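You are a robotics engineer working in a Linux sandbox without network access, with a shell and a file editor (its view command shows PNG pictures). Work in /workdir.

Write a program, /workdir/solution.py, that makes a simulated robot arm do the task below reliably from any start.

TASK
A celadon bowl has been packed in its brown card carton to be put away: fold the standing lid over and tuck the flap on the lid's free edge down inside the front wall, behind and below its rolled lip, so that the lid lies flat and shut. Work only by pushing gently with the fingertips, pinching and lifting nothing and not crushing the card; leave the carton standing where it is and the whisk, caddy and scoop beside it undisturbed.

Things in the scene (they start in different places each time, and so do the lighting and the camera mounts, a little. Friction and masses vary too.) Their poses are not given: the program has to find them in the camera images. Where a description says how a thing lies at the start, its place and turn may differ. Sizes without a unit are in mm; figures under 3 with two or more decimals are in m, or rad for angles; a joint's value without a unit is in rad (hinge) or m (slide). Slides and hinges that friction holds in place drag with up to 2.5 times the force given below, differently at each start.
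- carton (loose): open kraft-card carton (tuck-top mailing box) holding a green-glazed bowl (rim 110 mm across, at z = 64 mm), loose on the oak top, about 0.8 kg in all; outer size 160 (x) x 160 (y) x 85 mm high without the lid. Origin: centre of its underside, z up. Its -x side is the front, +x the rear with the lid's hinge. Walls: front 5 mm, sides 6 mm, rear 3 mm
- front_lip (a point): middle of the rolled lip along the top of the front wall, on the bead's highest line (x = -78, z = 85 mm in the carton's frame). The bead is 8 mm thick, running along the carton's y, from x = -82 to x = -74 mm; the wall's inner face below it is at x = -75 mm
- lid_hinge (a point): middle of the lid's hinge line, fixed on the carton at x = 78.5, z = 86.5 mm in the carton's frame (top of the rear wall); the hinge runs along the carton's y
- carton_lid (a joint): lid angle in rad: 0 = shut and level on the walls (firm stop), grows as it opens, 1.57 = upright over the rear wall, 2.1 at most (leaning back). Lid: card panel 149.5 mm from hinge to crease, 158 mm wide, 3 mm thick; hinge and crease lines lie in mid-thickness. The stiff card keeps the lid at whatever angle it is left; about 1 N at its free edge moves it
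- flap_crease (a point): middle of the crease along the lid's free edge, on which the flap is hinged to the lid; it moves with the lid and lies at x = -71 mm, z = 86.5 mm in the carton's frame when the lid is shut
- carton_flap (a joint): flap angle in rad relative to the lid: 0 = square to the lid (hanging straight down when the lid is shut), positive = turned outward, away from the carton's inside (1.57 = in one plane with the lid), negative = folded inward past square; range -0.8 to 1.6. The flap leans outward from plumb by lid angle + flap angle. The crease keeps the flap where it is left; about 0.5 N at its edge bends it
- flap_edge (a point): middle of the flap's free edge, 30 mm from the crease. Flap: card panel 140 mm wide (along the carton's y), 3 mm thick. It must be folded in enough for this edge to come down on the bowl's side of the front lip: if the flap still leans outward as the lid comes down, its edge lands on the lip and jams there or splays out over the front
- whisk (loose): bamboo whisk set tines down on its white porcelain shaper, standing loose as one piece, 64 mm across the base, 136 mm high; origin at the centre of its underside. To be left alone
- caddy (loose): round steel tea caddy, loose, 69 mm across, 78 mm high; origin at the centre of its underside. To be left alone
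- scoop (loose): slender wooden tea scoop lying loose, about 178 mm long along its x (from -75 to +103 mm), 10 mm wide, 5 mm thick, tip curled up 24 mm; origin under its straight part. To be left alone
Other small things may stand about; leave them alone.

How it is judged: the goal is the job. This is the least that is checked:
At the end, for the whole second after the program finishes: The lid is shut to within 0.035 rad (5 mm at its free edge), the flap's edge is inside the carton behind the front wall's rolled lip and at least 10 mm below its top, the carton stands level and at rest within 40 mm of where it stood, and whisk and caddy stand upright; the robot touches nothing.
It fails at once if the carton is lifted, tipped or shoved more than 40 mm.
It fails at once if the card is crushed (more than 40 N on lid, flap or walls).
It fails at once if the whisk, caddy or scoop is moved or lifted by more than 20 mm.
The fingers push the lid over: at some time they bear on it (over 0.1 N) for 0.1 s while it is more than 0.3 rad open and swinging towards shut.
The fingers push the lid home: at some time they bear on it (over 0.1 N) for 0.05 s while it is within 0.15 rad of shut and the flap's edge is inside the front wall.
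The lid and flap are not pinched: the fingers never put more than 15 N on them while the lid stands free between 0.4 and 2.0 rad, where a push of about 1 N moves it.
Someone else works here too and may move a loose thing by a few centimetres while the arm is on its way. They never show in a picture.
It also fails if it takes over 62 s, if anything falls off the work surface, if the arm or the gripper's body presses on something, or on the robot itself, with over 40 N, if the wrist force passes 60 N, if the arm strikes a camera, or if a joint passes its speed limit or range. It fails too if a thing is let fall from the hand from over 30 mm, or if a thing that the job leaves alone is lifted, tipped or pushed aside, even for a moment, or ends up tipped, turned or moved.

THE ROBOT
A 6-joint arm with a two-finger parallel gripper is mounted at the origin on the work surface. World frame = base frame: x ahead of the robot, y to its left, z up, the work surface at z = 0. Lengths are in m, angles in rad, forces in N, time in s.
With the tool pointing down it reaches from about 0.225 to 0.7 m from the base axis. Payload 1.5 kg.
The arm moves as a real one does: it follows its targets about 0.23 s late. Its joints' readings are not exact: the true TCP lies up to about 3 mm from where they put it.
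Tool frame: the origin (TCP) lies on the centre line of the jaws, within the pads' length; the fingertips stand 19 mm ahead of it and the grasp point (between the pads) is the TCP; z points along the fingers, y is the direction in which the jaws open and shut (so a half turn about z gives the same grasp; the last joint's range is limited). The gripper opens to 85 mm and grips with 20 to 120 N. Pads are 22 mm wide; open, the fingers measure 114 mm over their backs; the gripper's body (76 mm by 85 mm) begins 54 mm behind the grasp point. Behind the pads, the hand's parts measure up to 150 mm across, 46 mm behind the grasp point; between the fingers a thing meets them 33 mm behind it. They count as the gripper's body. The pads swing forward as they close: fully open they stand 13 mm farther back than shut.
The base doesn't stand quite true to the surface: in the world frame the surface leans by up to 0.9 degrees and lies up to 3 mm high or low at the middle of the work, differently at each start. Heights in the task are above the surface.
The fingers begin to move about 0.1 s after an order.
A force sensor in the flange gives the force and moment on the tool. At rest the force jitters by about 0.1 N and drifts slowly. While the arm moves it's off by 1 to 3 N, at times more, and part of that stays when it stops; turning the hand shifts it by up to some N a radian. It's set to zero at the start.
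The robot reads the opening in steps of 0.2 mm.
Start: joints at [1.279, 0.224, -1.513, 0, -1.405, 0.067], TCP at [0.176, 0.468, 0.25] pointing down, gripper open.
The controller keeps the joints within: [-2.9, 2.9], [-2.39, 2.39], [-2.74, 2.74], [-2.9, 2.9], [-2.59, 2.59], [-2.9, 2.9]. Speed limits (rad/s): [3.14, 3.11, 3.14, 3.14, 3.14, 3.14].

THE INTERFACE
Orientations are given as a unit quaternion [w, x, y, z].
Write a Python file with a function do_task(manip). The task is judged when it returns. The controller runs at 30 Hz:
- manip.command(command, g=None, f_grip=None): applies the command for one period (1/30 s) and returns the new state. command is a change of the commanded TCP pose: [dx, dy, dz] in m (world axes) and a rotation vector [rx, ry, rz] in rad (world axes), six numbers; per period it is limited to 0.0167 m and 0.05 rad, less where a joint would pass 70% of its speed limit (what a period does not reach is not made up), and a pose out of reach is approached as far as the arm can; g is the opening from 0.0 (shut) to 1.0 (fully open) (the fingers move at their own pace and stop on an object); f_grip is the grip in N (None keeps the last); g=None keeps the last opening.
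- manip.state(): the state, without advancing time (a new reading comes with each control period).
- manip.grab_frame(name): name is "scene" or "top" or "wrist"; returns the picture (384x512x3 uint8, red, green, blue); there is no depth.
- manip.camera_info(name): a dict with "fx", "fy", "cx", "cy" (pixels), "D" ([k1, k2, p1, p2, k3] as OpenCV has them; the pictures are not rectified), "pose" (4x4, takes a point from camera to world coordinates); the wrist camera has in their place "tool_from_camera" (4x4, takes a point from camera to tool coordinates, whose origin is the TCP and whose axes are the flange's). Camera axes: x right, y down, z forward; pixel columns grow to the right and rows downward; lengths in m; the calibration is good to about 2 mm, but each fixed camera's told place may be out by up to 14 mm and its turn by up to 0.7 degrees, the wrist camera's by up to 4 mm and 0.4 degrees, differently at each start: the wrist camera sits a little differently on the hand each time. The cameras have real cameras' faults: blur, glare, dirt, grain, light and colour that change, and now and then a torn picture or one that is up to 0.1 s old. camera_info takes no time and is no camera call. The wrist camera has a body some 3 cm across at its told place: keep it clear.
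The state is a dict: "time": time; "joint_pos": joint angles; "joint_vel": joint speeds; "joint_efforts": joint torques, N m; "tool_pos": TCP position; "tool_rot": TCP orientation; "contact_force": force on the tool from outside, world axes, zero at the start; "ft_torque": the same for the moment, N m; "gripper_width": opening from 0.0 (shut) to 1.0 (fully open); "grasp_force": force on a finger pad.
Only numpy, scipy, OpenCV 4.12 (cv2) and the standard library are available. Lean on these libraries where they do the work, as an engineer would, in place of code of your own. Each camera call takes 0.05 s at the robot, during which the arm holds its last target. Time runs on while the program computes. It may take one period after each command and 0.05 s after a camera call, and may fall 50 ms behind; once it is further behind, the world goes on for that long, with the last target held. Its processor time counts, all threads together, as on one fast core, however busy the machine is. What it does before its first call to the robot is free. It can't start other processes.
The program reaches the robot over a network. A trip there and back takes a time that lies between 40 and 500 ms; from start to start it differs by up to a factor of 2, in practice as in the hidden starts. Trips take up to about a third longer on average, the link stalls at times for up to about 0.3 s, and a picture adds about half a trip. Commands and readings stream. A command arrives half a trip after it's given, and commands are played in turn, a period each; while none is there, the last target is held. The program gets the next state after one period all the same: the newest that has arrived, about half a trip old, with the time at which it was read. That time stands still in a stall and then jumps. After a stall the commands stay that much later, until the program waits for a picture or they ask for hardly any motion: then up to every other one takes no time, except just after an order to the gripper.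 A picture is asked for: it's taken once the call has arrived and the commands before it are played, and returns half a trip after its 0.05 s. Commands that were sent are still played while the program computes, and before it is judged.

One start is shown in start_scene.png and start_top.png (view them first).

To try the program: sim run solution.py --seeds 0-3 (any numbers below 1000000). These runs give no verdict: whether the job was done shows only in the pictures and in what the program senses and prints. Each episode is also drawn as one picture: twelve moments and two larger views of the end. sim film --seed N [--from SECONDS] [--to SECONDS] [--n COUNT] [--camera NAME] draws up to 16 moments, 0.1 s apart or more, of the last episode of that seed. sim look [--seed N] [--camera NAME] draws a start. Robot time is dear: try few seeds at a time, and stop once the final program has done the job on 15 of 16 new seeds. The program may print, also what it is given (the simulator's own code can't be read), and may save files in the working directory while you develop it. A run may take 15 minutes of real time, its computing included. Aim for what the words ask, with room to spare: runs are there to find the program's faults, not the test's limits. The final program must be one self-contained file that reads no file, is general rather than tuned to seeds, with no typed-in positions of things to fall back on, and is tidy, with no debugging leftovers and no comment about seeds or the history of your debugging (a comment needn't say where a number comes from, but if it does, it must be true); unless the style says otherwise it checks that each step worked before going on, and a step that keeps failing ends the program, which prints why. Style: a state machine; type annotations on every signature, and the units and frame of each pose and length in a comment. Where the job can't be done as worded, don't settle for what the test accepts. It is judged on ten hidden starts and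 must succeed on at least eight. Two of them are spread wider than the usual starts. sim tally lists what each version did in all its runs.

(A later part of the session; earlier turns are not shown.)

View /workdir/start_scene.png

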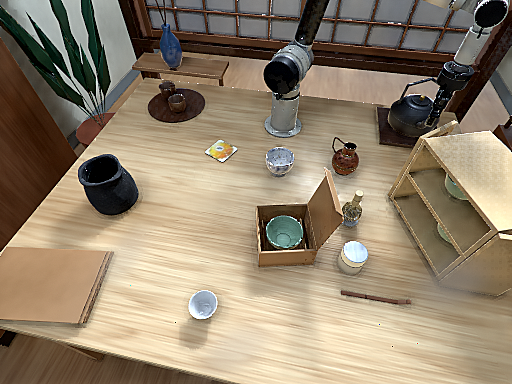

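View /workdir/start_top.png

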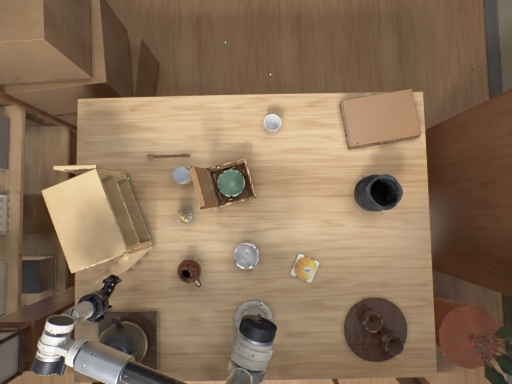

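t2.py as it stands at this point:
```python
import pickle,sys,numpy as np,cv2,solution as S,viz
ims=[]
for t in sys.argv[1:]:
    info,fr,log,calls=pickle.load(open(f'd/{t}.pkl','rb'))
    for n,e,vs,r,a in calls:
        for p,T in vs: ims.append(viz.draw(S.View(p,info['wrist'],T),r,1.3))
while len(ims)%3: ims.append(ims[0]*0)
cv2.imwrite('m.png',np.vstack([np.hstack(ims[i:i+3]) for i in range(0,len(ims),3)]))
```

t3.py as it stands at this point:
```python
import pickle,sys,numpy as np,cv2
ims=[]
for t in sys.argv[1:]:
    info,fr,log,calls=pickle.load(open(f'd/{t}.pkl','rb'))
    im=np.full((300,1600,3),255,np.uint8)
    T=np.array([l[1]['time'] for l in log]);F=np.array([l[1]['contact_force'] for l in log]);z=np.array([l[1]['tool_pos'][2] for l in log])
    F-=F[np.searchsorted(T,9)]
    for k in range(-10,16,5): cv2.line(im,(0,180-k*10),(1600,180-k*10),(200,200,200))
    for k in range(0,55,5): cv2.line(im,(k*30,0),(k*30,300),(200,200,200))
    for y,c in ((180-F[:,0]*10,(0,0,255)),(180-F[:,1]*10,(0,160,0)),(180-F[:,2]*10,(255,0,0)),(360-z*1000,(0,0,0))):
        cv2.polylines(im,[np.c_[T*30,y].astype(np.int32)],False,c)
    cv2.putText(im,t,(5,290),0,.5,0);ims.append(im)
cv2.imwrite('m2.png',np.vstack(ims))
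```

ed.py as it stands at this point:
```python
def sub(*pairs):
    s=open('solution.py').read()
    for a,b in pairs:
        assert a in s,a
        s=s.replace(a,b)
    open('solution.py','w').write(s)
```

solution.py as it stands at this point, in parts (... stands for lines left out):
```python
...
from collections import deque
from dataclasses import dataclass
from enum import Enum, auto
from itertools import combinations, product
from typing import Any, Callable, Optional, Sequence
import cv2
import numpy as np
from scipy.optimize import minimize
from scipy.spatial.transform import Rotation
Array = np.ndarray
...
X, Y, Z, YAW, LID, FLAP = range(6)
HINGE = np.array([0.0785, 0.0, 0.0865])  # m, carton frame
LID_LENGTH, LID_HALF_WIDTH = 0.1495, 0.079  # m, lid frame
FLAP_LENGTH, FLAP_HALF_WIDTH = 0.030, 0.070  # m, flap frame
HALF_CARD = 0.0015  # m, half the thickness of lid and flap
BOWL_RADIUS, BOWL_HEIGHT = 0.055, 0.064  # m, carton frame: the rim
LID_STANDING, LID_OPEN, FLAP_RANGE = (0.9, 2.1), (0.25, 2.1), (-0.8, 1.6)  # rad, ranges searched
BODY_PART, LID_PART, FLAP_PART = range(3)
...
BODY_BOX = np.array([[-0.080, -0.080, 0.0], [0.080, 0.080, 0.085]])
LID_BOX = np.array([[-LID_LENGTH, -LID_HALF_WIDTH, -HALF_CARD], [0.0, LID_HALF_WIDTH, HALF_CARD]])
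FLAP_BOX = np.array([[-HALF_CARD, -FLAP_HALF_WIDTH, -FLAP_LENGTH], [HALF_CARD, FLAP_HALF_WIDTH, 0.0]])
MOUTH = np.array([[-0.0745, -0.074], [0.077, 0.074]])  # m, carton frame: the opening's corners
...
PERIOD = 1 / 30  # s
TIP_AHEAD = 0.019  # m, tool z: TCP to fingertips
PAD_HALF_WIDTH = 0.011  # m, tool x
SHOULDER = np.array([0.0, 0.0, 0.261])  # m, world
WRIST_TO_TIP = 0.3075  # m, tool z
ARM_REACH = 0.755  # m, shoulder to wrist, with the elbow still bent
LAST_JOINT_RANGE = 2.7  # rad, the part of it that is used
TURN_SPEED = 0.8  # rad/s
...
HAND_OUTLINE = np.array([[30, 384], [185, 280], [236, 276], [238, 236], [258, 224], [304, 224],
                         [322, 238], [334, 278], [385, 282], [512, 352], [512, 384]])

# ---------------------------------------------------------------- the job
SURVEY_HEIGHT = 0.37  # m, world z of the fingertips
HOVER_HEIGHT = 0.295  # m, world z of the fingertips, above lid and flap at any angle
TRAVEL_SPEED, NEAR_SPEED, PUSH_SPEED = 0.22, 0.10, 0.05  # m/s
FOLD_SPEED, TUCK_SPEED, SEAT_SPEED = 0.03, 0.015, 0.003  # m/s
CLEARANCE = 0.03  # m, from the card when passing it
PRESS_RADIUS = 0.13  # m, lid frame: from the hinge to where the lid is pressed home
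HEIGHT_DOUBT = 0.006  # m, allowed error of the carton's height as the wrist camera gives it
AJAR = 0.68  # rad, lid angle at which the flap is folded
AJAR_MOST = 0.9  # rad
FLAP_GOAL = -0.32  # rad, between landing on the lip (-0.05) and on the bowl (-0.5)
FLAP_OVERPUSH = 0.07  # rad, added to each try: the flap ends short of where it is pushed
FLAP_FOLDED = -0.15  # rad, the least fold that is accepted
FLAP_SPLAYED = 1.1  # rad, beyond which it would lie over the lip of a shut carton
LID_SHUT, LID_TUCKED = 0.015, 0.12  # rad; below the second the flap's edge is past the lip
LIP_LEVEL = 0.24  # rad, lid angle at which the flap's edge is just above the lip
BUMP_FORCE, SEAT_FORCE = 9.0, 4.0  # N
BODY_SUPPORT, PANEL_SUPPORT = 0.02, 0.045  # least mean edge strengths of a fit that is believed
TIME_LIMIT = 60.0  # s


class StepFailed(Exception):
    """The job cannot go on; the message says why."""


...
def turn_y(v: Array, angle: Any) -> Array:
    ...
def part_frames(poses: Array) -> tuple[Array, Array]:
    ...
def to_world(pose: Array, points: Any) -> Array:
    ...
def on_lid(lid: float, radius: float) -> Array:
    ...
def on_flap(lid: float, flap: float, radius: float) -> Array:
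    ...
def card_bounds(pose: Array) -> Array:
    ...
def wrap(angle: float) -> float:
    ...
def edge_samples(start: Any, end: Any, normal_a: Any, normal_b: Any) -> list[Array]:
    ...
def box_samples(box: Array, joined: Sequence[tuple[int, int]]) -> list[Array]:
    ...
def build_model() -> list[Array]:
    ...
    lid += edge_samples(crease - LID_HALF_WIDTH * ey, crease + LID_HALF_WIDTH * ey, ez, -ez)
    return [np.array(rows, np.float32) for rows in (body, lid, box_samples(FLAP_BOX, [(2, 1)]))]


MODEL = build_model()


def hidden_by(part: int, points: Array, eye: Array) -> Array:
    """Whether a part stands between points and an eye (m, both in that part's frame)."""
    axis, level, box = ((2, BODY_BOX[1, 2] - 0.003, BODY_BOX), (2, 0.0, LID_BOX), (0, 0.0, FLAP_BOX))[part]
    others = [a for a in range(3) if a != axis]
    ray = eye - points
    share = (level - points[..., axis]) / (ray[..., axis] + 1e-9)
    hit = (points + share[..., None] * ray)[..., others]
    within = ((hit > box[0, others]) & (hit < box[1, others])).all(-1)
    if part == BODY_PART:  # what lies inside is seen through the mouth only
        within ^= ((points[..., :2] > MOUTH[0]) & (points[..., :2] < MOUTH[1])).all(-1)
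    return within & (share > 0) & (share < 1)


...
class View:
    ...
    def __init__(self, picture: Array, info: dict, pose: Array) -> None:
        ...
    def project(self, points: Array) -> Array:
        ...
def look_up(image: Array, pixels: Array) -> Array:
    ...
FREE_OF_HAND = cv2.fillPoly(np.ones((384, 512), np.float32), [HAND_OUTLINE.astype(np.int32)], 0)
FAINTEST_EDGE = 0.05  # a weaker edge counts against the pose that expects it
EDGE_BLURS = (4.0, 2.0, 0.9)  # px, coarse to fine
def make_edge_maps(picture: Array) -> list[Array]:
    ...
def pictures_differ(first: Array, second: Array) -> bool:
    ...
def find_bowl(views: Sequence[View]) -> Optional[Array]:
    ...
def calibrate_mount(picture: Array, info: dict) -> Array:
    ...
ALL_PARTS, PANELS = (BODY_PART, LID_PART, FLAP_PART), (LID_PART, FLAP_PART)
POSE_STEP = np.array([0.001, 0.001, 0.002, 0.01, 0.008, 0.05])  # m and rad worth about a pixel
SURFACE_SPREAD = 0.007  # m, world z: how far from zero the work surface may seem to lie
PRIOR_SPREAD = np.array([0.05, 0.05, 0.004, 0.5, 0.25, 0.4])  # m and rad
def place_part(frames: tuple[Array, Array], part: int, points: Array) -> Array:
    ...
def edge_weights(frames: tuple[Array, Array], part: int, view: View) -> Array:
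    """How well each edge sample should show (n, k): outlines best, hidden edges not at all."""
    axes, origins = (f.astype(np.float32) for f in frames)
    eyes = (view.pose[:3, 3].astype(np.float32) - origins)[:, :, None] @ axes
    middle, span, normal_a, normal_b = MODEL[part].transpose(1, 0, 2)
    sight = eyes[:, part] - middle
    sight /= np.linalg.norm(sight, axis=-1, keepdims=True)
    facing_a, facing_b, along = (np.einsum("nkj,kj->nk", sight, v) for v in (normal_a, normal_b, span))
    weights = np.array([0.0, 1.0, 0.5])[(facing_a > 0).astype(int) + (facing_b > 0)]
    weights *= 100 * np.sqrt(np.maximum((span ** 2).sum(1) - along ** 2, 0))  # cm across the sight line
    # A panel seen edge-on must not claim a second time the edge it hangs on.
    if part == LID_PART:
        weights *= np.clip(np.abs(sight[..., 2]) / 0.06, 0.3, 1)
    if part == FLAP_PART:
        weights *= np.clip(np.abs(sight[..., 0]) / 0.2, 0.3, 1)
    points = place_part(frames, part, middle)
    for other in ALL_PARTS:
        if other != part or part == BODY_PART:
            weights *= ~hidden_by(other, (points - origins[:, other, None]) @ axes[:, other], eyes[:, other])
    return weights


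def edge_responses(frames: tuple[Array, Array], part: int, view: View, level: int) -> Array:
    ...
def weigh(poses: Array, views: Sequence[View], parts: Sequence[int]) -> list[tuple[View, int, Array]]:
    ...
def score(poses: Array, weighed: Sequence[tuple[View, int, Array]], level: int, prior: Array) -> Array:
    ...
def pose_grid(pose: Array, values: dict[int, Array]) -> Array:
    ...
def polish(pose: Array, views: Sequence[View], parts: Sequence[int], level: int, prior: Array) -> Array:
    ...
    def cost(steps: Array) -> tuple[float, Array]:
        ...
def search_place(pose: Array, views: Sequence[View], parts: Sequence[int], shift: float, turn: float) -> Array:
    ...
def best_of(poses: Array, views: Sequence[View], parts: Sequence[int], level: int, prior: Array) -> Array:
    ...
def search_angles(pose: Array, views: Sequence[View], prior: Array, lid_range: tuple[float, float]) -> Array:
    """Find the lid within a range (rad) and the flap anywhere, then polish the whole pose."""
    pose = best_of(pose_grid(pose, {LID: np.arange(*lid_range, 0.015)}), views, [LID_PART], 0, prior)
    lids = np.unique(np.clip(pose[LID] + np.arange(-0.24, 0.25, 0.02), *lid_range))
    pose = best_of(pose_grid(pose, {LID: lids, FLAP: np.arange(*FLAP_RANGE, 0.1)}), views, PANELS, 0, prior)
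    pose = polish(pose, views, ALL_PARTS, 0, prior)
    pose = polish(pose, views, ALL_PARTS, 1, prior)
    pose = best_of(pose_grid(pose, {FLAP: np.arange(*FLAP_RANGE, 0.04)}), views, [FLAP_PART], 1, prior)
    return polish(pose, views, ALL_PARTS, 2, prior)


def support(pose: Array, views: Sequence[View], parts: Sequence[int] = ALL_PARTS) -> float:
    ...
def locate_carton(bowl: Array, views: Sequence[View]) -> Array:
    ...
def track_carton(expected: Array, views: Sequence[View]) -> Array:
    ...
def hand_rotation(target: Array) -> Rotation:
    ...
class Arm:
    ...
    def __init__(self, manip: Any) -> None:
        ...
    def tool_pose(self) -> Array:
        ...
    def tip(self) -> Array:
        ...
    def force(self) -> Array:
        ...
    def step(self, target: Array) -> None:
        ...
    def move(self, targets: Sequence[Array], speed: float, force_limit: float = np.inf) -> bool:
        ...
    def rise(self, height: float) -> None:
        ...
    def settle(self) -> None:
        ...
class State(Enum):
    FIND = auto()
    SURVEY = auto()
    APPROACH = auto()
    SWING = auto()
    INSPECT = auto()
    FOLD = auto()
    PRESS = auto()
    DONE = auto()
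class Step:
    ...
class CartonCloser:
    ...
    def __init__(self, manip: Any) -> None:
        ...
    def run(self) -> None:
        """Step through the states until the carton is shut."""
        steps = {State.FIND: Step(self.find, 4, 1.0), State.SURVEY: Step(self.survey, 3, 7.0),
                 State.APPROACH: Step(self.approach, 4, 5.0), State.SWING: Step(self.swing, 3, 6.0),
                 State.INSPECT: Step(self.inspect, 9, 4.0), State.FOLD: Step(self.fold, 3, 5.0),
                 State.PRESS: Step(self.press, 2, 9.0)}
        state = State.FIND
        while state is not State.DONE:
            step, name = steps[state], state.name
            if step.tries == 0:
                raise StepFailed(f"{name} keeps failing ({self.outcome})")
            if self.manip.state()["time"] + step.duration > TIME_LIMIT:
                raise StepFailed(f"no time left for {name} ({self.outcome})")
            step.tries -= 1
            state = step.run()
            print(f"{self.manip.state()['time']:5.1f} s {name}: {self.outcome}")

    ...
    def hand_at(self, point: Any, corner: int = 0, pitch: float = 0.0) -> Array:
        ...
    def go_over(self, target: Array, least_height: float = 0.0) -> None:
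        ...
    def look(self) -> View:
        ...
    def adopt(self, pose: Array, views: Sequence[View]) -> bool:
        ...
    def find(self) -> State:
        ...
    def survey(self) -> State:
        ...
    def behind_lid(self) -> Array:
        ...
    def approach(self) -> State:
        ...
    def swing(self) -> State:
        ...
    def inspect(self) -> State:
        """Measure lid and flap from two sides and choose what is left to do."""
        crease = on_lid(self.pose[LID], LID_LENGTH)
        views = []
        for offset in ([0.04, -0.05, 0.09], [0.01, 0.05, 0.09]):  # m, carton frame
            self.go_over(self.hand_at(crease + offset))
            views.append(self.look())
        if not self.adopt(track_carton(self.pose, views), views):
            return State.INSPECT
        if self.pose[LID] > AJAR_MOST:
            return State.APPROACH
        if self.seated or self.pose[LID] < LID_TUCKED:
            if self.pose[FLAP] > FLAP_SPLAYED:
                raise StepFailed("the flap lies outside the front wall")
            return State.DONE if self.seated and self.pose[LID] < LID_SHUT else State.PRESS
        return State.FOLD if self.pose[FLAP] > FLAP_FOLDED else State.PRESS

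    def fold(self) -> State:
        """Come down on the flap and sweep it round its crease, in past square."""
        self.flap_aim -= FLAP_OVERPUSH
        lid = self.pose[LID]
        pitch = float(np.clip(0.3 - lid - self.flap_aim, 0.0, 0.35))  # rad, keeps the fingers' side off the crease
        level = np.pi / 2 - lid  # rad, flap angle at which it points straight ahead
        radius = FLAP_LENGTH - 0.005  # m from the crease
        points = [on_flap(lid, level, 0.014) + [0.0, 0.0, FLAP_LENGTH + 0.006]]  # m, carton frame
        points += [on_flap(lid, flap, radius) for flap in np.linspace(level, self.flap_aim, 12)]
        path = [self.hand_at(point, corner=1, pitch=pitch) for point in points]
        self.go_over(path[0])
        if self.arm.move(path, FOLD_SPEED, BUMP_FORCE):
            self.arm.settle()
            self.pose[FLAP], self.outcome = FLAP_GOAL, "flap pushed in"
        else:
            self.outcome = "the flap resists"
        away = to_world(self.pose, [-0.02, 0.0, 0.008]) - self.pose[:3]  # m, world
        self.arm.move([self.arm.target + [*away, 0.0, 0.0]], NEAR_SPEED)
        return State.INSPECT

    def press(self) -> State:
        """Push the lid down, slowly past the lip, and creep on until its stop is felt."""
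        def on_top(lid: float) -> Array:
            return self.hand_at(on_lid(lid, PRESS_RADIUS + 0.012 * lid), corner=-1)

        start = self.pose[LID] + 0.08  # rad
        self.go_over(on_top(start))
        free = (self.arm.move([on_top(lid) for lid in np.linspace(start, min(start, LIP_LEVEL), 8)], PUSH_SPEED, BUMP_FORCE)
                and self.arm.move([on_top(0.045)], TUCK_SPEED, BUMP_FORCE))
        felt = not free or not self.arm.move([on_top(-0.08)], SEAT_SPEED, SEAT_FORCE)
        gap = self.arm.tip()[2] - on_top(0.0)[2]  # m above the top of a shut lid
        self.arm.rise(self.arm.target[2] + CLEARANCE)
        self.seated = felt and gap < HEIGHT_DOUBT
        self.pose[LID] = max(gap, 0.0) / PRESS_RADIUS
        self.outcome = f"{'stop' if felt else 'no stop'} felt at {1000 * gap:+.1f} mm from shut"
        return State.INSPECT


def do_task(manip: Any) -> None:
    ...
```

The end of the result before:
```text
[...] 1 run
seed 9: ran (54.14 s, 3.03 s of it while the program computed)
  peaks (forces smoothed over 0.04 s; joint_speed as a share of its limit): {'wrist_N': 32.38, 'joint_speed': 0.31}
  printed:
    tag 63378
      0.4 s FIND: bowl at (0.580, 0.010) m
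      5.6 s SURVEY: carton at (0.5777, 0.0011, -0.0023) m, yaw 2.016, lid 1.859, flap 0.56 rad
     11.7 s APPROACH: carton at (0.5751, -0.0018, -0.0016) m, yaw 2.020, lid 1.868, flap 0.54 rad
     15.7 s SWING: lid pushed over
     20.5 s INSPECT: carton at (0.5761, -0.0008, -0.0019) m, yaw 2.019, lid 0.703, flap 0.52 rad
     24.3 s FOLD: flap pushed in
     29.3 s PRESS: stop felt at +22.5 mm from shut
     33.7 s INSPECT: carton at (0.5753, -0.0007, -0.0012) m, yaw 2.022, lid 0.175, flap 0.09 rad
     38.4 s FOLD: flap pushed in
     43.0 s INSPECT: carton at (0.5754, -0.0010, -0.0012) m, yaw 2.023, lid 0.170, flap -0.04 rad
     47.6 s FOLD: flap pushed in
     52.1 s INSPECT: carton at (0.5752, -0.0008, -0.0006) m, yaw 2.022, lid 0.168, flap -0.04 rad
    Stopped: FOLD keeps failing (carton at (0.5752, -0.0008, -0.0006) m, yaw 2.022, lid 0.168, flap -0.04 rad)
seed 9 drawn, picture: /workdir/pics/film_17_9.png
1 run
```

```bash
cd /workdir; python3 t2.py i_63378; python3 t3.py i_63378; python3 -c "
import cv2,pickle;i=cv2.imread('m.png');cv2.imwrite('m.png',i[499:])
for t in ('63378','65546'): print(len(pickle.load(open(f'd/i_{t}.pkl','rb'))[1]))"
```

View /workdir/m.png

View /workdir/m2.png

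```text
25
26
```

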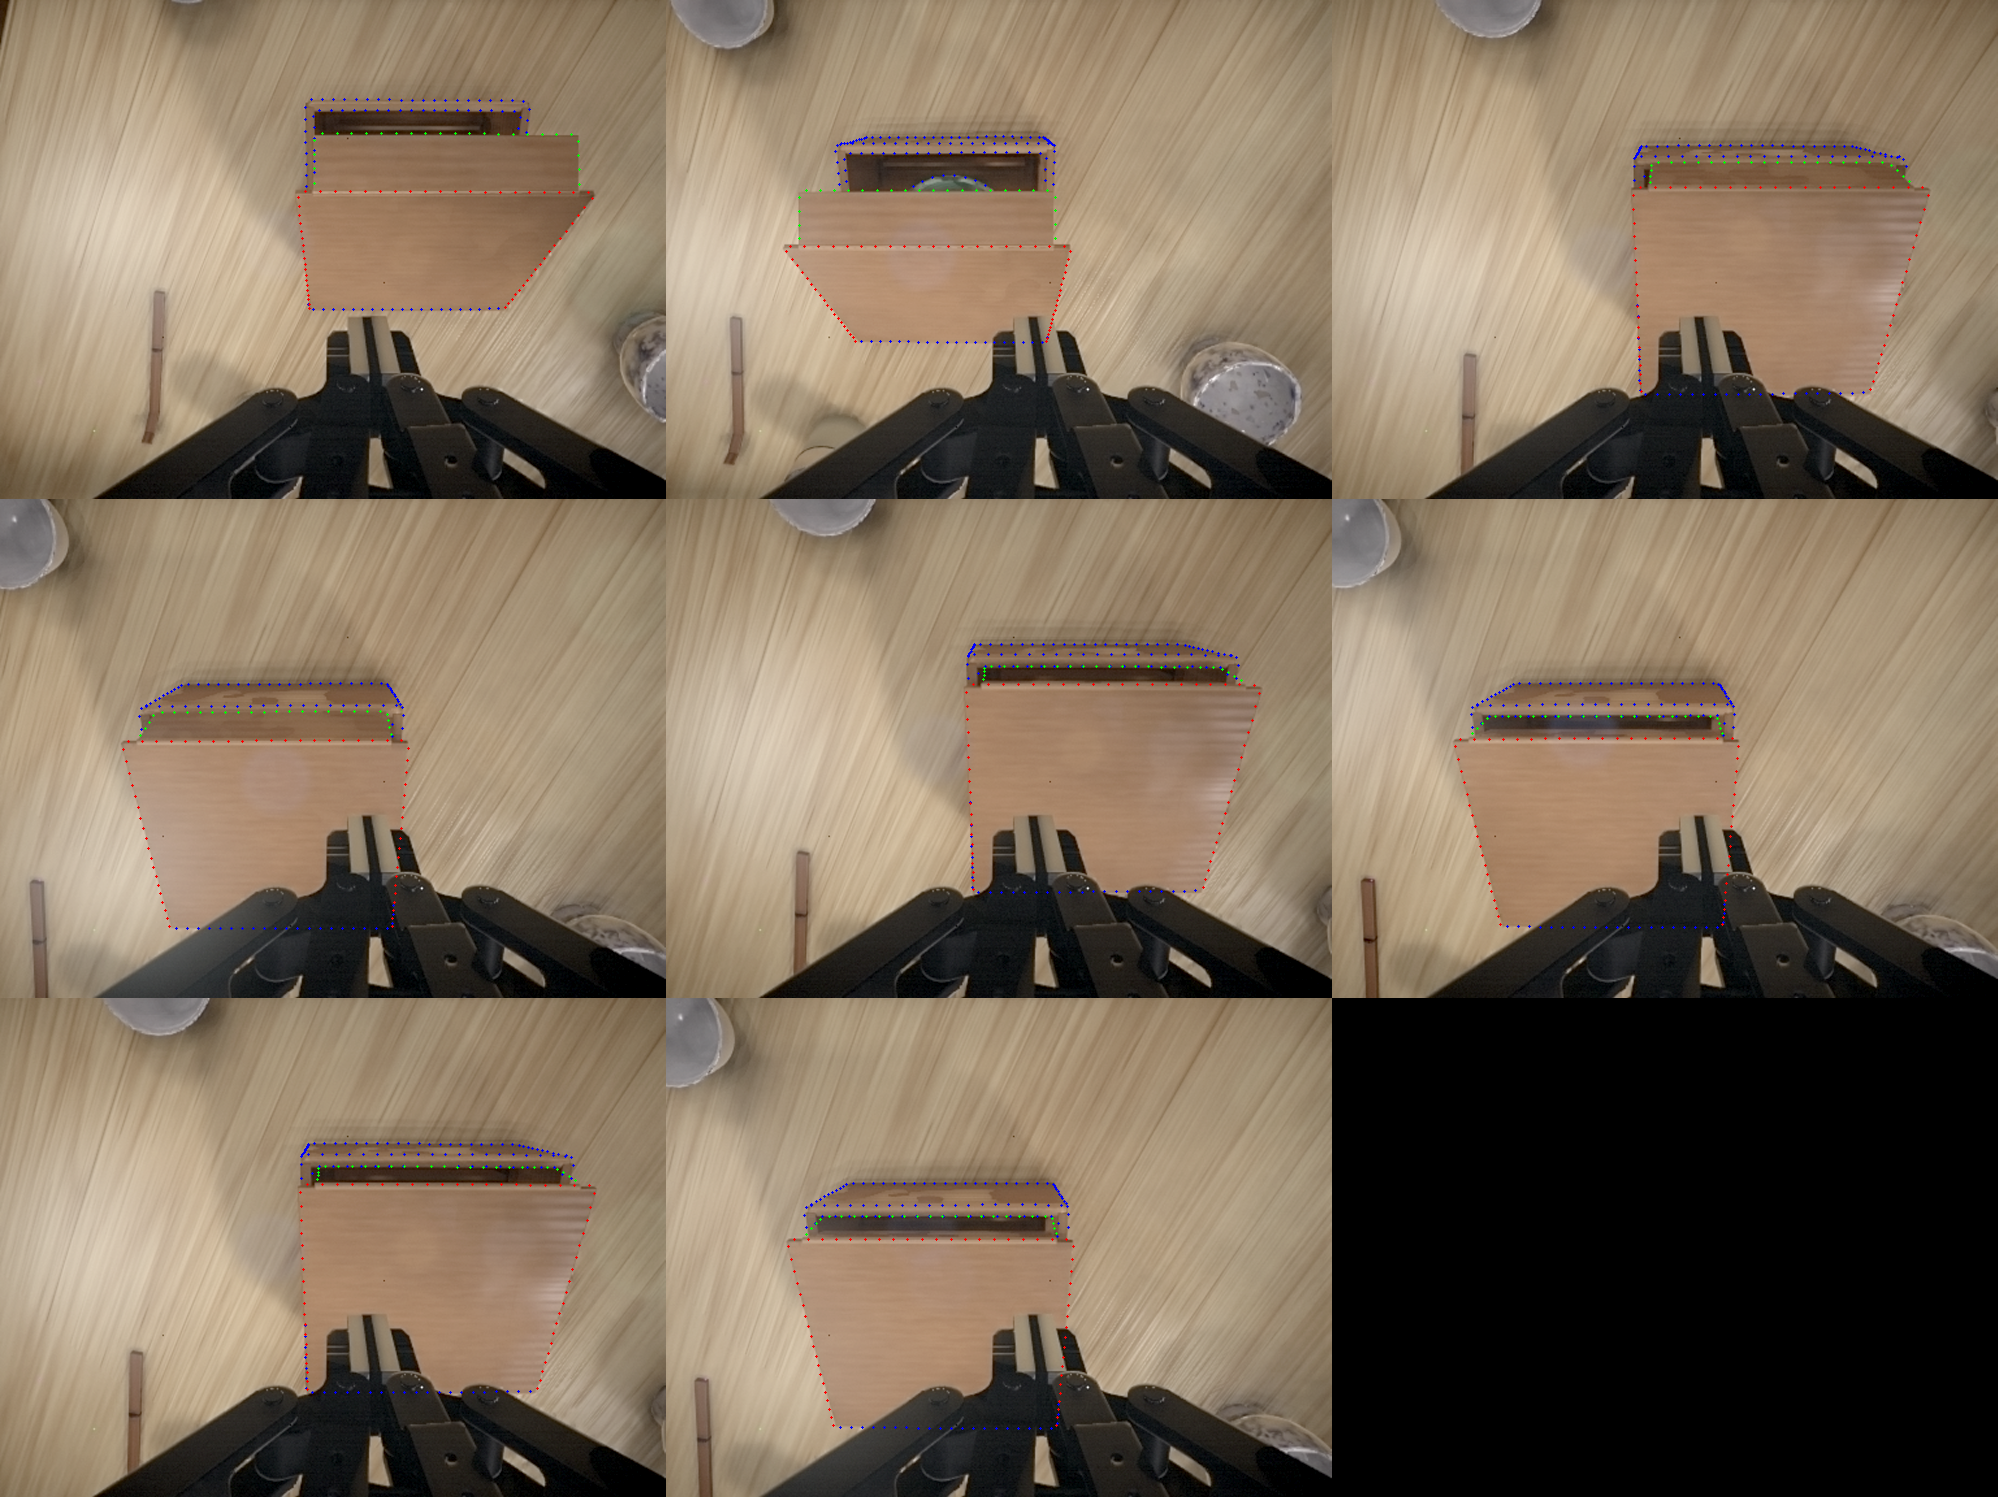

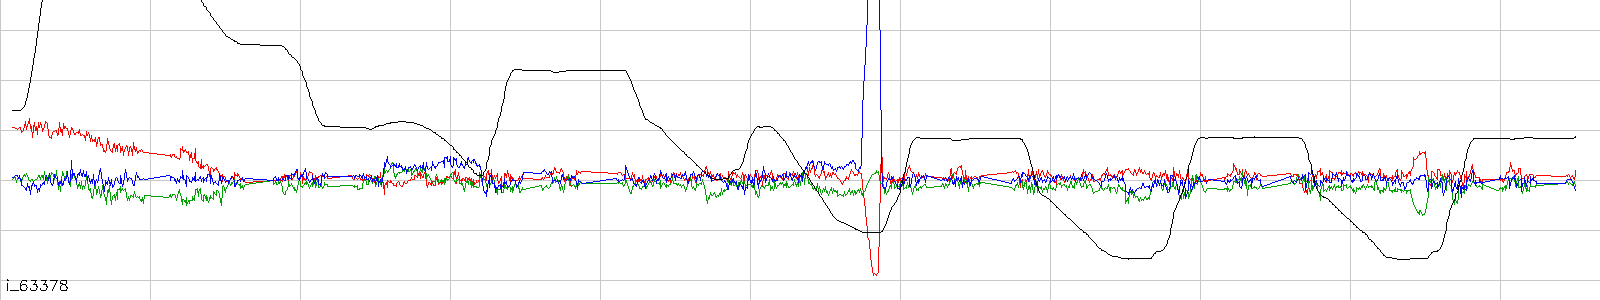

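```bash
cd /workdir; python3 - <<'E'
from ed import sub
sub(('''    within = ((hit > box[0, others]) & (hit < box[1, others])).all(-1)
''','''    margin = 0.003 if part == FLAP_PART else 0.0  # m, so that the flap shares no edge with the lip
    within = ((hit > box[0, others] - margin) & (hit < box[1, others])).all(-1)
'''),
("np.arange(*FLAP_RANGE, 0.04)}), views, [FLAP_PART], 1","np.arange(*FLAP_RANGE, 0.04)}), views, ALL_PARTS, 1"),
('''        views = []
''','''        unshut = self.pose[LID] > LID_TUCKED
        pitch = float(np.clip(AJAR - self.pose[LID], 0.0, MOST_PITCH)) * unshut  # rad, to face a low flap
        views = []
'''),
("self.hand_at(crease + offset))","self.hand_at(crease + turn_y(np.array(offset), -pitch), pitch=pitch))"),
("0.0, 0.35))  # rad, keeps","0.0, MOST_PITCH))  # rad, keeps"),
("AJAR = 0.68","MOST_PITCH = 0.35  # rad, of the hand towards the carton's front\nAJAR = 0.68"),
("0.03, 0.015, 0.003","0.035, 0.009, 0.003"),("LIP_LEVEL = 0.24","LIP_LEVEL = 0.23"),
("TUCK_SPEED, BUMP_FORCE","TUCK_SPEED, JAM_FORCE"),("BUMP_FORCE, SEAT_FORCE = 9.0, 4.0","BUMP_FORCE, JAM_FORCE, SEAT_FORCE = 9.0, 6.0, 4.0"),
("self.inspect, 9, 4.0","self.inspect, 9, 5.0"),("self.press, 2, 9.0","self.press, 2, 10.0"),("self.approach, 4, 5.0","self.approach, 4, 7.0"),("TIME_LIMIT = 60.0","TIME_LIMIT = 60.5"),
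("        self.seated = felt and","        self.seated = free and felt and"))
E
python3 t4.py 'd/[bci]_*.pkl'; cat solution.py inj2.py > dev.py; sed "s/RUN/j/" wrap.py >> dev.py; sim run dev.py --seeds 9; sed -n '/^class State/,$p' solution.py; awk 'length>115' solution.py
```

```text
d/b_87337.pkl 0 blur BAD rej [ 0.002  0.004 -0.004  0.011 -0.02  -0.001] [0.016 0.092]
d/c_41506.pkl 2 move BAD rej [-0.033  0.003 -0.001  0.    -0.003  0.038] [-0.04  0.18]
d/c_58677.pkl 0 blur BAD rej [-0.002  0.005 -0.004  0.002 -0.028  0.023] [0.015 0.071]
d/c_58677.pkl 2 blur ok rej [-0.    -0.     0.001 -0.     0.001 -0.022] [0.077 0.041]
d/c_96236.pkl 0 blur BAD ACCEPT [ 0.001  0.005 -0.005  0.008 -0.026  0.016] [0.039 0.051]
d/c_96236.pkl 1 noise BAD rej [ 0.015  0.005 -0.003  0.002 -0.165 -0.685] [0.014 0.206]
d/i_63378.pkl 4 noise BAD ACCEPT [ 0.     0.    -0.     0.001 -0.001  0.394] [0.033 0.074]
372
seed 9: ran (54.06 s, 3.61 s of it while the program computed)
  peaks (forces smoothed over 0.04 s; joint_speed as a share of its limit): {'wrist_N': 21.5, 'joint_speed': 0.44}
  printed:
    tag 63378
      0.4 s FIND: bowl at (0.580, 0.010) m
      5.6 s SURVEY: carton at (0.5776, 0.0011, -0.0022) m, yaw 2.016, lid 1.859, flap 0.57 rad
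     12.0 s APPROACH: carton at (0.5752, -0.0018, -0.0017) m, yaw 2.020, lid 1.869, flap 0.54 rad
     16.0 s SWING: lid pushed over
     20.6 s INSPECT: carton at (0.5759, -0.0005, -0.0020) m, yaw 2.021, lid 0.700, flap 0.53 rad
     24.1 s FOLD: flap pushed in
     29.4 s PRESS: stop felt at +22.7 mm from shut
     34.0 s INSPECT: carton at (0.5759, -0.0008, -0.0032) m, yaw 2.016, lid 0.183, flap 0.06 rad
     38.3 s FOLD: flap pushed in
     43.1 s INSPECT: carton at (0.5757, -0.0002, -0.0035) m, yaw 2.016, lid 0.183, flap -0.03 rad
     47.2 s FOLD: flap pushed in
     52.0 s INSPECT: carton at (0.5757, -0.0005, -0.0030) m, yaw 2.014, lid 0.179, flap -0.02 rad
    Stopped: FOLD keeps failing (carton at (0.5757, -0.0005, -0.0030) m, yaw 2.014, lid 0.179, flap -0.02 rad)
seed 9 drawn, picture: /workdir/pics/film_18_9.png
1 run
class State(Enum):
    FIND = auto()
    SURVEY = auto()
    APPROACH = auto()
    SWING = auto()
    INSPECT = auto()
    FOLD = auto()
    PRESS = auto()
    DONE = auto()


@dataclass
class Step:
    """What a state does, how many tries it has left and the time (s) to allow for one."""
    run: Callable[[], State]
    tries: int
    duration: float


class CartonCloser:
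    """Each state acts, notes its outcome and returns the next state."""

    def __init__(self, manip: Any) -> None:
        self.manip = manip
        self.arm = Arm(manip)
        self.camera = manip.camera_info("wrist")
        self.mount: Optional[Array] = None  # 4x4, camera to tool, m
        self.bowl = np.full(2, np.nan)  # m, world x and y
        self.pose = np.full(6, np.nan)  # the carton's pose
        self.flap_aim = FLAP_GOAL  # rad, the flap angle that a fold pushes to
        self.seated = False  # whether the lid's stop was felt at the height of the walls
        self.outcome = "not started"

    def run(self) -> None:
        """Step through the states until the carton is shut."""
        steps = {State.FIND: Step(self.find, 4, 1.0), State.SURVEY: Step(self.survey, 3, 7.0),
                 State.APPROACH: Step(self.approach, 4, 7.0), State.SWING: Step(self.swing, 3, 6.0),
                 State.INSPECT: Step(self.inspect, 9, 5.0), State.FOLD: Step(self.fold, 3, 5.0),
                 State.PRESS: Step(self.press, 2, 10.0)}
        state = State.FIND
        while state is not State.DONE:
            step, name = steps[state], state.name
            if step.tries == 0:
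                raise StepFailed(f"{name} keeps failing ({self.outcome})")
            if self.manip.state()["time"] + step.duration > TIME_LIMIT:
                raise StepFailed(f"no time left for {name} ({self.outcome})")
            step.tries -= 1
            state = step.run()
            print(f"{self.manip.state()['time']:5.1f} s {name}: {self.outcome}")

    # ------------------------------------------------------------ helpers
    def hand_at(self, point: Any, corner: int = 0, pitch: float = 0.0) -> Array:
        """Hand target, camera to the carton's front, with the fingertips on a point.

        The point is in m in the carton frame; corner picks the fingertips' front edge (-1),
        middle (0) or rear edge (+1); pitch (rad) leans the hand to the front.
        """
        tip = to_world(self.pose, point - turn_y(np.array([corner * PAD_HALF_WIDTH, 0.0, 0.0]), -pitch))
        bearing = np.arctan2(tip[1], tip[0])
        twist = np.clip(wrap(self.pose[YAW] + np.pi - bearing), -LAST_JOINT_RANGE, LAST_JOINT_RANGE)
        return np.array([*tip, bearing + twist, pitch])

    def go_over(self, target: Array, least_height: float = 0.0) -> None:
        """Travel to or over a hand target, keeping above the card and a least height (m, world)."""
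        height = max(self.pose[Z] + card_bounds(self.pose)[2] + CLEARANCE, least_height)  # m, world
        self.arm.rise(height)
        self.arm.move([np.array([*target[:2], max(target[2], height), *target[3:]])], TRAVEL_SPEED)

    def look(self) -> View:
        """A wrist view at rest, from two pictures; a third outvotes one that is torn."""
        self.arm.settle()
        pictures = [self.manip.grab_frame("wrist") for _ in range(2)]
        if pictures_differ(*pictures):
            pictures.append(self.manip.grab_frame("wrist"))
        picture = np.median(pictures, 0).astype(np.uint8)
        if self.mount is None:
            self.mount = calibrate_mount(picture, self.camera)
        view = View(picture, self.camera, self.arm.tool_pose() @ self.mount)
        view.edge_maps = make_edge_maps(picture)
        return view

    def adopt(self, pose: Array, views: Sequence[View]) -> bool:
        """Take a fitted pose as the carton's if the pictures bear it out."""
        if support(pose, views, [BODY_PART]) < BODY_SUPPORT or support(pose, views, PANELS) < PANEL_SUPPORT:
            self.outcome = "the carton's edges are not recognised"
            return False
        self.pose = pose
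        self.outcome = (f"carton at ({pose[X]:.4f}, {pose[Y]:.4f}, {pose[Z]:.4f}) m, yaw {wrap(pose[YAW]):.3f}, "
                        f"lid {pose[LID]:.3f}, flap {pose[FLAP]:.2f} rad")
        return True

    # ------------------------------------------------------------ states
    def find(self) -> State:
        """Find the green bowl with the fixed cameras."""
        infos = {name: self.manip.camera_info(name) for name in ("top", "scene")}
        bowl = find_bowl([View(self.manip.grab_frame(name), info, np.array(info["pose"]))
                          for name, info in infos.items()])
        if bowl is None:
            self.outcome = "no green bowl in the fixed cameras"
            return State.FIND
        self.bowl, self.outcome = bowl, f"bowl at ({bowl[0]:.3f}, {bowl[1]:.3f}) m"
        return State.SURVEY

    def survey(self) -> State:
        """Carry the wrist camera over the bowl and find the carton around it."""
        self.arm.rise(SURVEY_HEIGHT)
        bearing = np.arctan2(self.bowl[1], self.bowl[0])
        place = self.bowl * (1 - 0.06 / np.linalg.norm(self.bowl))  # m, world: the camera is farther out
        self.arm.move([np.array([*place, SURVEY_HEIGHT, bearing, 0.0])], TRAVEL_SPEED)
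        views = [self.look()]
        bowl = find_bowl(views)
        if bowl is None:
            self.outcome = "no green bowl in the wrist camera"
            return State.FIND
        self.bowl = bowl
        return State.APPROACH if self.adopt(locate_carton(bowl, views), views) else State.SURVEY

    def behind_lid(self) -> Array:
        """Hand target clear behind the lid, a little below its free edge."""
        height = on_lid(self.pose[LID], LID_LENGTH)[2] - 0.014  # m, carton frame
        return self.hand_at([card_bounds(self.pose)[0] + CLEARANCE, 0.0, height], corner=-1)

    def approach(self) -> State:
        """Lower the fingertips behind the lid, checking before and after where the carton is."""
        self.go_over(self.behind_lid(), HOVER_HEIGHT)
        views = [self.look()]
        if not self.adopt(track_carton(self.pose, views), views):
            return State.SURVEY
        self.go_over(self.behind_lid())
        if not self.arm.move([self.behind_lid()], NEAR_SPEED, BUMP_FORCE):
            self.outcome = "bumped into something behind the lid"
            return State.SURVEY
        views = [self.look()]
        if not self.adopt(track_carton(self.pose, views), views):
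            return State.SURVEY
        miss = np.linalg.norm((self.behind_lid() - self.arm.target)[:3])  # m; large if the carton was moved
        return State.SWING if miss < 0.02 else State.APPROACH

    def swing(self) -> State:
        """Push the lid over until it is ajar.

        The fingertips slide towards the hinge on the way, so their friction holds the carton down.
        """
        radii = np.linspace(LID_LENGTH - 0.012, LID_LENGTH - 0.028, 20)  # m from the hinge
        arc = [self.hand_at(on_lid(lid, radius), corner=-1)
               for lid, radius in zip(np.linspace(self.pose[LID], AJAR, 20), radii)]
        if self.arm.move(arc, PUSH_SPEED, BUMP_FORCE):
            self.pose[LID], self.outcome = AJAR, "lid pushed over"
        else:
            self.outcome = "the lid resists"
        return State.INSPECT

    def inspect(self) -> State:
        """Measure lid and flap from two sides and choose what is left to do."""
        crease = on_lid(self.pose[LID], LID_LENGTH)
        unshut = self.pose[LID] > LID_TUCKED
        pitch = float(np.clip(AJAR - self.pose[LID], 0.0, MOST_PITCH)) * unshut  # rad, to face a low flap
        views = []
        for offset in ([0.04, -0.05, 0.09], [0.01, 0.05, 0.09]):  # m, carton frame
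            self.go_over(self.hand_at(crease + turn_y(np.array(offset), -pitch), pitch=pitch))
            views.append(self.look())
        if not self.adopt(track_carton(self.pose, views), views):
            return State.INSPECT
        if self.pose[LID] > AJAR_MOST:
            return State.APPROACH
        if self.seated or self.pose[LID] < LID_TUCKED:
            if self.pose[FLAP] > FLAP_SPLAYED:
                raise StepFailed("the flap lies outside the front wall")
            return State.DONE if self.seated and self.pose[LID] < LID_SHUT else State.PRESS
        return State.FOLD if self.pose[FLAP] > FLAP_FOLDED else State.PRESS

    def fold(self) -> State:
        """Come down on the flap and sweep it round its crease, in past square."""
        self.flap_aim -= FLAP_OVERPUSH
        lid = self.pose[LID]
        pitch = float(np.clip(0.3 - lid - self.flap_aim, 0.0, MOST_PITCH))  # rad, keeps the fingers' side off the crease
        level = np.pi / 2 - lid  # rad, flap angle at which it points straight ahead
        radius = FLAP_LENGTH - 0.005  # m from the crease
        points = [on_flap(lid, level, 0.014) + [0.0, 0.0, FLAP_LENGTH + 0.006]]  # m, carton frame
        points += [on_flap(lid, flap, radius) for flap in np.linspace(level, self.flap_aim, 12)]
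        path = [self.hand_at(point, corner=1, pitch=pitch) for point in points]
        self.go_over(path[0])
        if self.arm.move(path, FOLD_SPEED, BUMP_FORCE):
            self.arm.settle()
            self.pose[FLAP], self.outcome = FLAP_GOAL, "flap pushed in"
        else:
            self.outcome = "the flap resists"
        away = to_world(self.pose, [-0.02, 0.0, 0.008]) - self.pose[:3]  # m, world
        self.arm.move([self.arm.target + [*away, 0.0, 0.0]], NEAR_SPEED)
        return State.INSPECT

    def press(self) -> State:
        """Push the lid down, slowly past the lip, and creep on until its stop is felt."""
        def on_top(lid: float) -> Array:
            return self.hand_at(on_lid(lid, PRESS_RADIUS + 0.012 * lid), corner=-1)

        start = self.pose[LID] + 0.08  # rad
        self.go_over(on_top(start))
        free = (self.arm.move([on_top(lid) for lid in np.linspace(start, min(start, LIP_LEVEL), 8)], PUSH_SPEED, BUMP_FORCE)
                and self.arm.move([on_top(0.045)], TUCK_SPEED, JAM_FORCE))
        felt = not free or not self.arm.move([on_top(-0.08)], SEAT_SPEED, SEAT_FORCE)
        gap = self.arm.tip()[2] - on_top(0.0)[2]  # m above the top of a shut lid
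        self.arm.rise(self.arm.target[2] + CLEARANCE)
        self.seated = free and felt and gap < HEIGHT_DOUBT
        self.pose[LID] = max(gap, 0.0) / PRESS_RADIUS
        self.outcome = f"{'stop' if felt else 'no stop'} felt at {1000 * gap:+.1f} mm from shut"
        return State.INSPECT


def do_task(manip: Any) -> None:
    """Shut the carton, or stop clear of it and say why not."""
    closer = CartonCloser(manip)
    try:
        closer.run()
        print("The carton is shut.")
    except StepFailed as reason:
        print(f"Stopped: {reason}")
        closer.arm.rise(closer.arm.target[2] + CLEARANCE)
        leg_times = np.maximum(np.linalg.norm(legs[:, :3], axis=1) / speed, np.abs(legs[:, 3:]).max(1) / TURN_SPEED)
        pitch = float(np.clip(0.3 - lid - self.flap_aim, 0.0, MOST_PITCH))  # rad, keeps the fingers' side off the crease
        free = (self.arm.move([on_top(lid) for lid in np.linspace(start, min(start, LIP_LEVEL), 8)], PUSH_SPEED, BUMP_FORCE)
```

```bash
cd /workdir; cat > t5.py <<'E'
import pickle,numpy as np,cv2,solution as S,viz
np.set_printoptions(precision=1,suppress=True,linewidth=200)
info,fr,log,calls=pickle.load(open('d/j_63378.pkl','rb'))
nm,e,vs,r,a=calls[5];V=[]
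for p,T in vs:
    v=S.View(p,info['wrist'],T);v.edge_maps=S.make_edge_maps(p);V.append(v)
G=S.pose_grid(r,{5:np.arange(-.8,.3,.04)});print(G[:,5]*10)
for l in (1,2):
  for parts in ([0],[2]): print(S.score(G,S.weigh(G,V,parts),l,e))
cv2.imwrite('m.png',np.hstack([viz.draw(v,r,2) for v in V]))
E
python3 t5.py
```

View /workdir/m.png

```text
[-8.  -7.6 -7.2 -6.8 -6.4 -6.  -5.6 -5.2 -4.8 -4.4 -4.  -3.6 -3.2 -2.8 -2.4 -2.  -1.6 -1.2 -0.8 -0.4  0.   0.4  0.8  1.2  1.6  2.   2.4  2.8]
[24.  24.  24.1 24.4 24.5 24.6 24.7 24.9 24.8 24.9 25.  25.  25.2 25.2 25.2 25.1 25.1 24.6 24.6 24.4 24.3 17.9 17.7 17.6 17.6 17.5 16.  15.8]
[-0.1 -0.9 -1.6 -2.  -2.9 -3.2 -2.5 -1.6 -1.4 -1.6 -1.2 -0.2  0.5 -0.1 -1.9 -3.4 -3.1 -0.4  3.4  5.9  5.9  3.9  1.2 -0.8 -1.3 -0.5  1.   2.3]
[21.  21.1 21.1 21.4 21.5 21.5 21.7 21.8 21.7 21.8 21.9 21.9 22.1 22.1 22.1 22.1 22.  21.5 21.5 21.3 21.3 15.5 15.3 15.2 15.2 15.1 13.4 13.2]
[-0.6 -1.2 -1.5 -1.8 -2.7 -2.8 -1.7 -0.4 -0.9 -1.8 -1.6 -0.5  0.9  0.9 -1.8 -4.6 -5.3 -3.   1.5  5.1  4.6  1.4 -1.8 -4.  -4.5 -3.7 -1.5  1.2]
```

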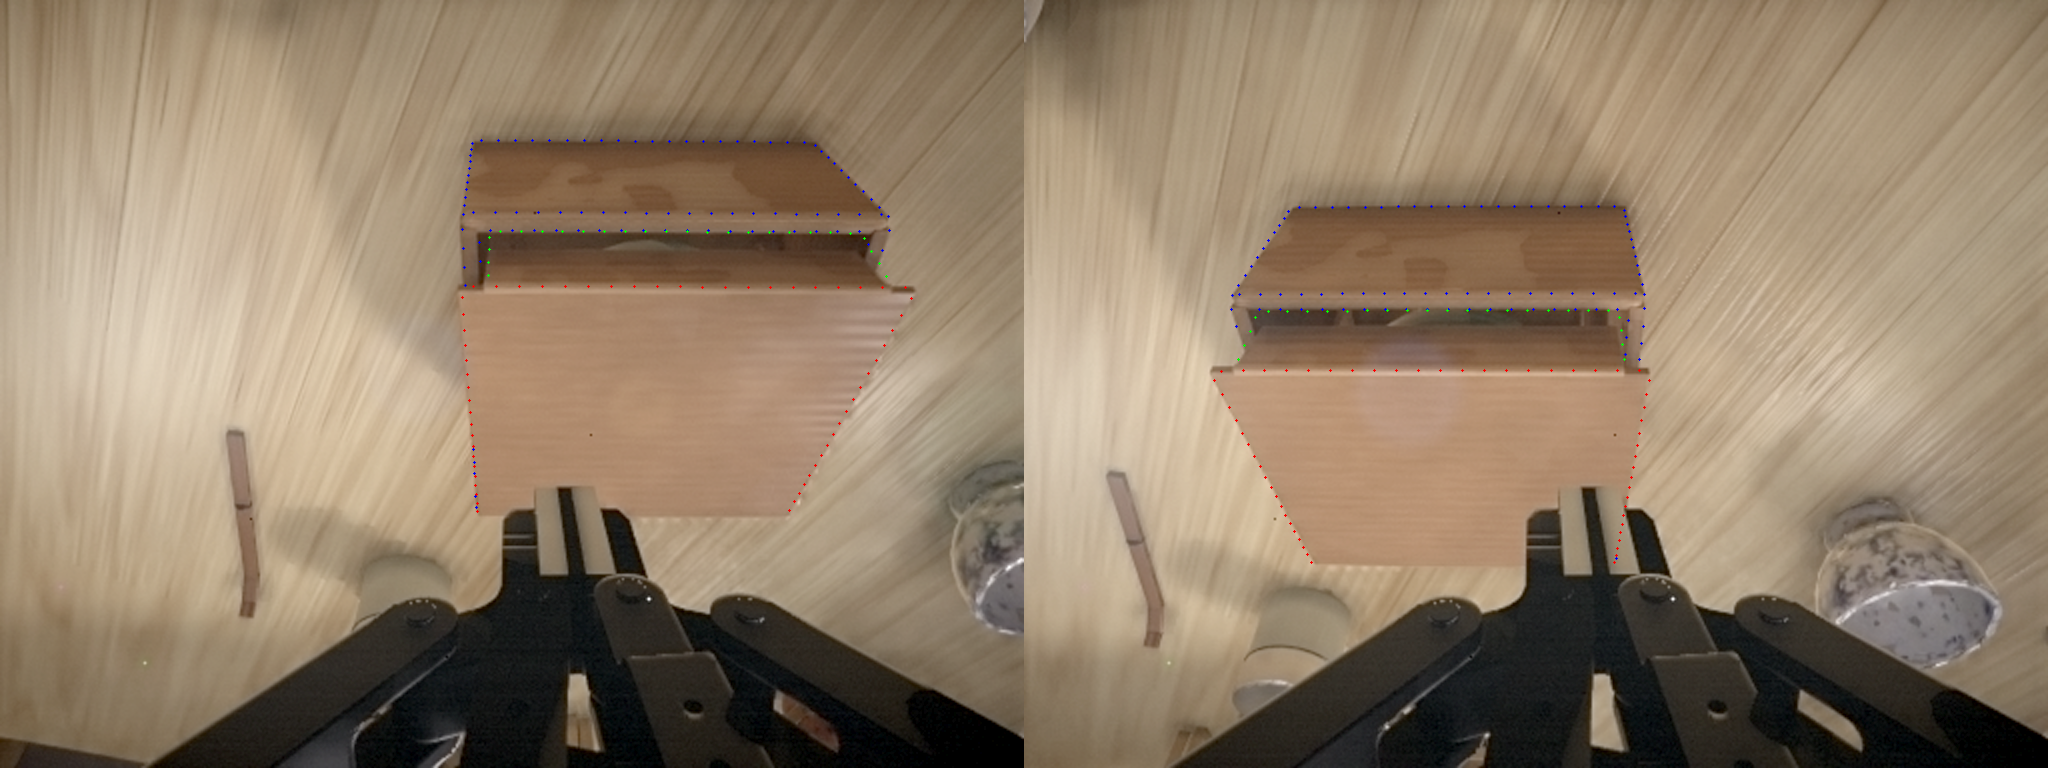

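```bash
cd /workdir; python3 - <<'E'
from ed import sub
sub(('''    margin = 0.003 if part == FLAP_PART else 0.0  # m, so that the flap shares no edge with the lip
''',''),
('''eye: Array) -> Array:
    """Whether a part stands between points and an eye (m, both in that part's frame)."""''','''eye: Array, margin: float) -> Array:
    """Whether a part hides points from an eye (m, that part's frame), or comes within a margin (m) of it."""'''),
("    return within & (share > 0) & (share < 1)","    return within & (share * np.abs(ray[..., axis]) > -margin) & (share < 1)"),
('''            weights *= ~hidden_by(other, (points - origins[:, other, None]) @ axes[:, other], eyes[:, other])
''','''            # The margin (m) keeps flap and lip from both claiming one edge in the picture.
            margin = 0.004 if (part, other) == (BODY_PART, FLAP_PART) else 0.0
            local = (points - origins[:, other, None]) @ axes[:, other]
            weights *= ~hidden_by(other, local, eyes[:, other], margin)
'''),
('''/ speed, np.abs(legs''','''/ speed,
                               np.abs(legs'''),
('''        pitch = float(np.clip(0.3 - lid - self.flap_aim, 0.0, MOST_PITCH))  # rad, keeps the fingers' side off the crease
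''','''        # The hand's pitch (rad) keeps the side of the fingers off the crease when the lid is low.
        pitch = float(np.clip(0.3 - lid - self.flap_aim, 0.0, MOST_PITCH))
'''),
('''        start = self.pose[LID] + 0.08  # rad
        self.go_over(on_top(start))
        free = (self.arm.move([on_top(lid) for lid in np.linspace(start, min(start, LIP_LEVEL), 8)], PUSH_SPEED, BUMP_FORCE)
                and self.arm.move([on_top(0.045)], TUCK_SPEED, JAM_FORCE))
        felt = not free or not self.arm.move([on_top(-0.08)], SEAT_SPEED, SEAT_FORCE)
''','''        start = self.pose[LID] + 0.08  # rad, just clear of the lid
        arc = [on_top(lid) for lid in np.linspace(start, min(start, LIP_LEVEL), 8)]
        self.go_over(arc[0])
        free = (self.arm.move(arc, PUSH_SPEED, BUMP_FORCE)
                and self.arm.move([on_top(CREEP_FROM)], TUCK_SPEED, JAM_FORCE))
        felt = not free or not self.arm.move([on_top(CREEP_TO)], SEAT_SPEED, SEAT_FORCE)
'''),
('''        def on_top(lid: float) -> Array:
''','''        def on_top(lid: float) -> Array:
            """Hand target on the lid, near its free edge, at a lid angle (rad)."""
'''),
("BUMP_FORCE, JAM_FORCE, SEAT_FORCE =","CREEP_FROM, CREEP_TO = 0.045, -0.08  # rad, lid angles between which its stop is felt for\nBUMP_FORCE, JAM_FORCE, SEAT_FORCE ="),
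("self.seated = free and felt and","self.seated = felt and"),
("        crease = on_lid(self.pose[LID], LID_LENGTH)\n","        crease = on_lid(self.pose[LID], LID_LENGTH)  # m, carton frame\n"),
("{pose[X]:.4f}, {pose[Y]:.4f}, {pose[Z]:.4f}","{pose[X]:.3f}, {pose[Y]:.3f}, {pose[Z]:.3f}"),
("    others = [a for a in range(3) if a != axis]","    others = [a for a in range(3) if a != axis]  # the part counts as a rectangle at a level along an axis"),
)
E
python3 t5.py; python3 t4.py 'd/[bcij]_*.pkl'
```

```text
[-8.  -7.6 -7.2 -6.8 -6.4 -6.  -5.6 -5.2 -4.8 -4.4 -4.  -3.6 -3.2 -2.8 -2.4 -2.  -1.6 -1.2 -0.8 -0.4  0.   0.4  0.8  1.2  1.6  2.   2.4  2.8]
[24.  24.  24.1 24.4 24.5 24.5 24.6 24.7 24.8 24.9 25.  25.  25.  25.  25.  24.7 24.7 24.5 24.1 18.3 18.  17.7 17.4 17.4 17.3 15.8 15.5 15.4]
[-0.1 -0.9 -1.6 -2.  -2.9 -3.2 -2.5 -1.6 -1.4 -1.6 -1.2 -0.2  0.5 -0.1 -1.9 -3.4 -3.1 -0.4  3.4  5.9  5.9  3.9  1.2 -0.8 -1.3 -0.5  1.   2.3]
[21.  21.1 21.1 21.4 21.5 21.5 21.6 21.7 21.7 21.8 21.9 22.  22.  22.  22.  21.7 21.7 21.5 21.2 15.9 15.6 15.3 15.1 15.  15.  13.2 13.  12.9]
[-0.6 -1.2 -1.5 -1.8 -2.7 -2.8 -1.7 -0.4 -0.9 -1.8 -1.6 -0.5  0.9  0.9 -1.8 -4.6 -5.3 -3.   1.5  5.1  4.6  1.4 -1.8 -4.  -4.5 -3.7 -1.5  1.2]
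d/b_87337.pkl 0 blur BAD rej [ 0.002  0.004 -0.004  0.011 -0.02  -0.001] [0.016 0.092]
d/c_41506.pkl 2 move BAD rej [-0.033  0.003  0.001 -0.001  0.    -0.008] [-0.035  0.206]
d/c_96236.pkl 0 blur BAD ACCEPT [ 0.001  0.005 -0.005  0.008 -0.026  0.018] [0.04 0.05]
d/c_96236.pkl 1 noise BAD rej [ 0.019  0.005  0.003  0.006 -0.167 -0.456] [0.012 0.164]
d/i_63378.pkl 4 noise BAD ACCEPT [ 0.    -0.    -0.     0.002  0.002  0.392] [0.024 0.075]
d/i_63378.pkl 4 blur BAD rej [ 0.001 -0.    -0.001 -0.002  0.006 -0.614] [-0.006  0.066]
414
```

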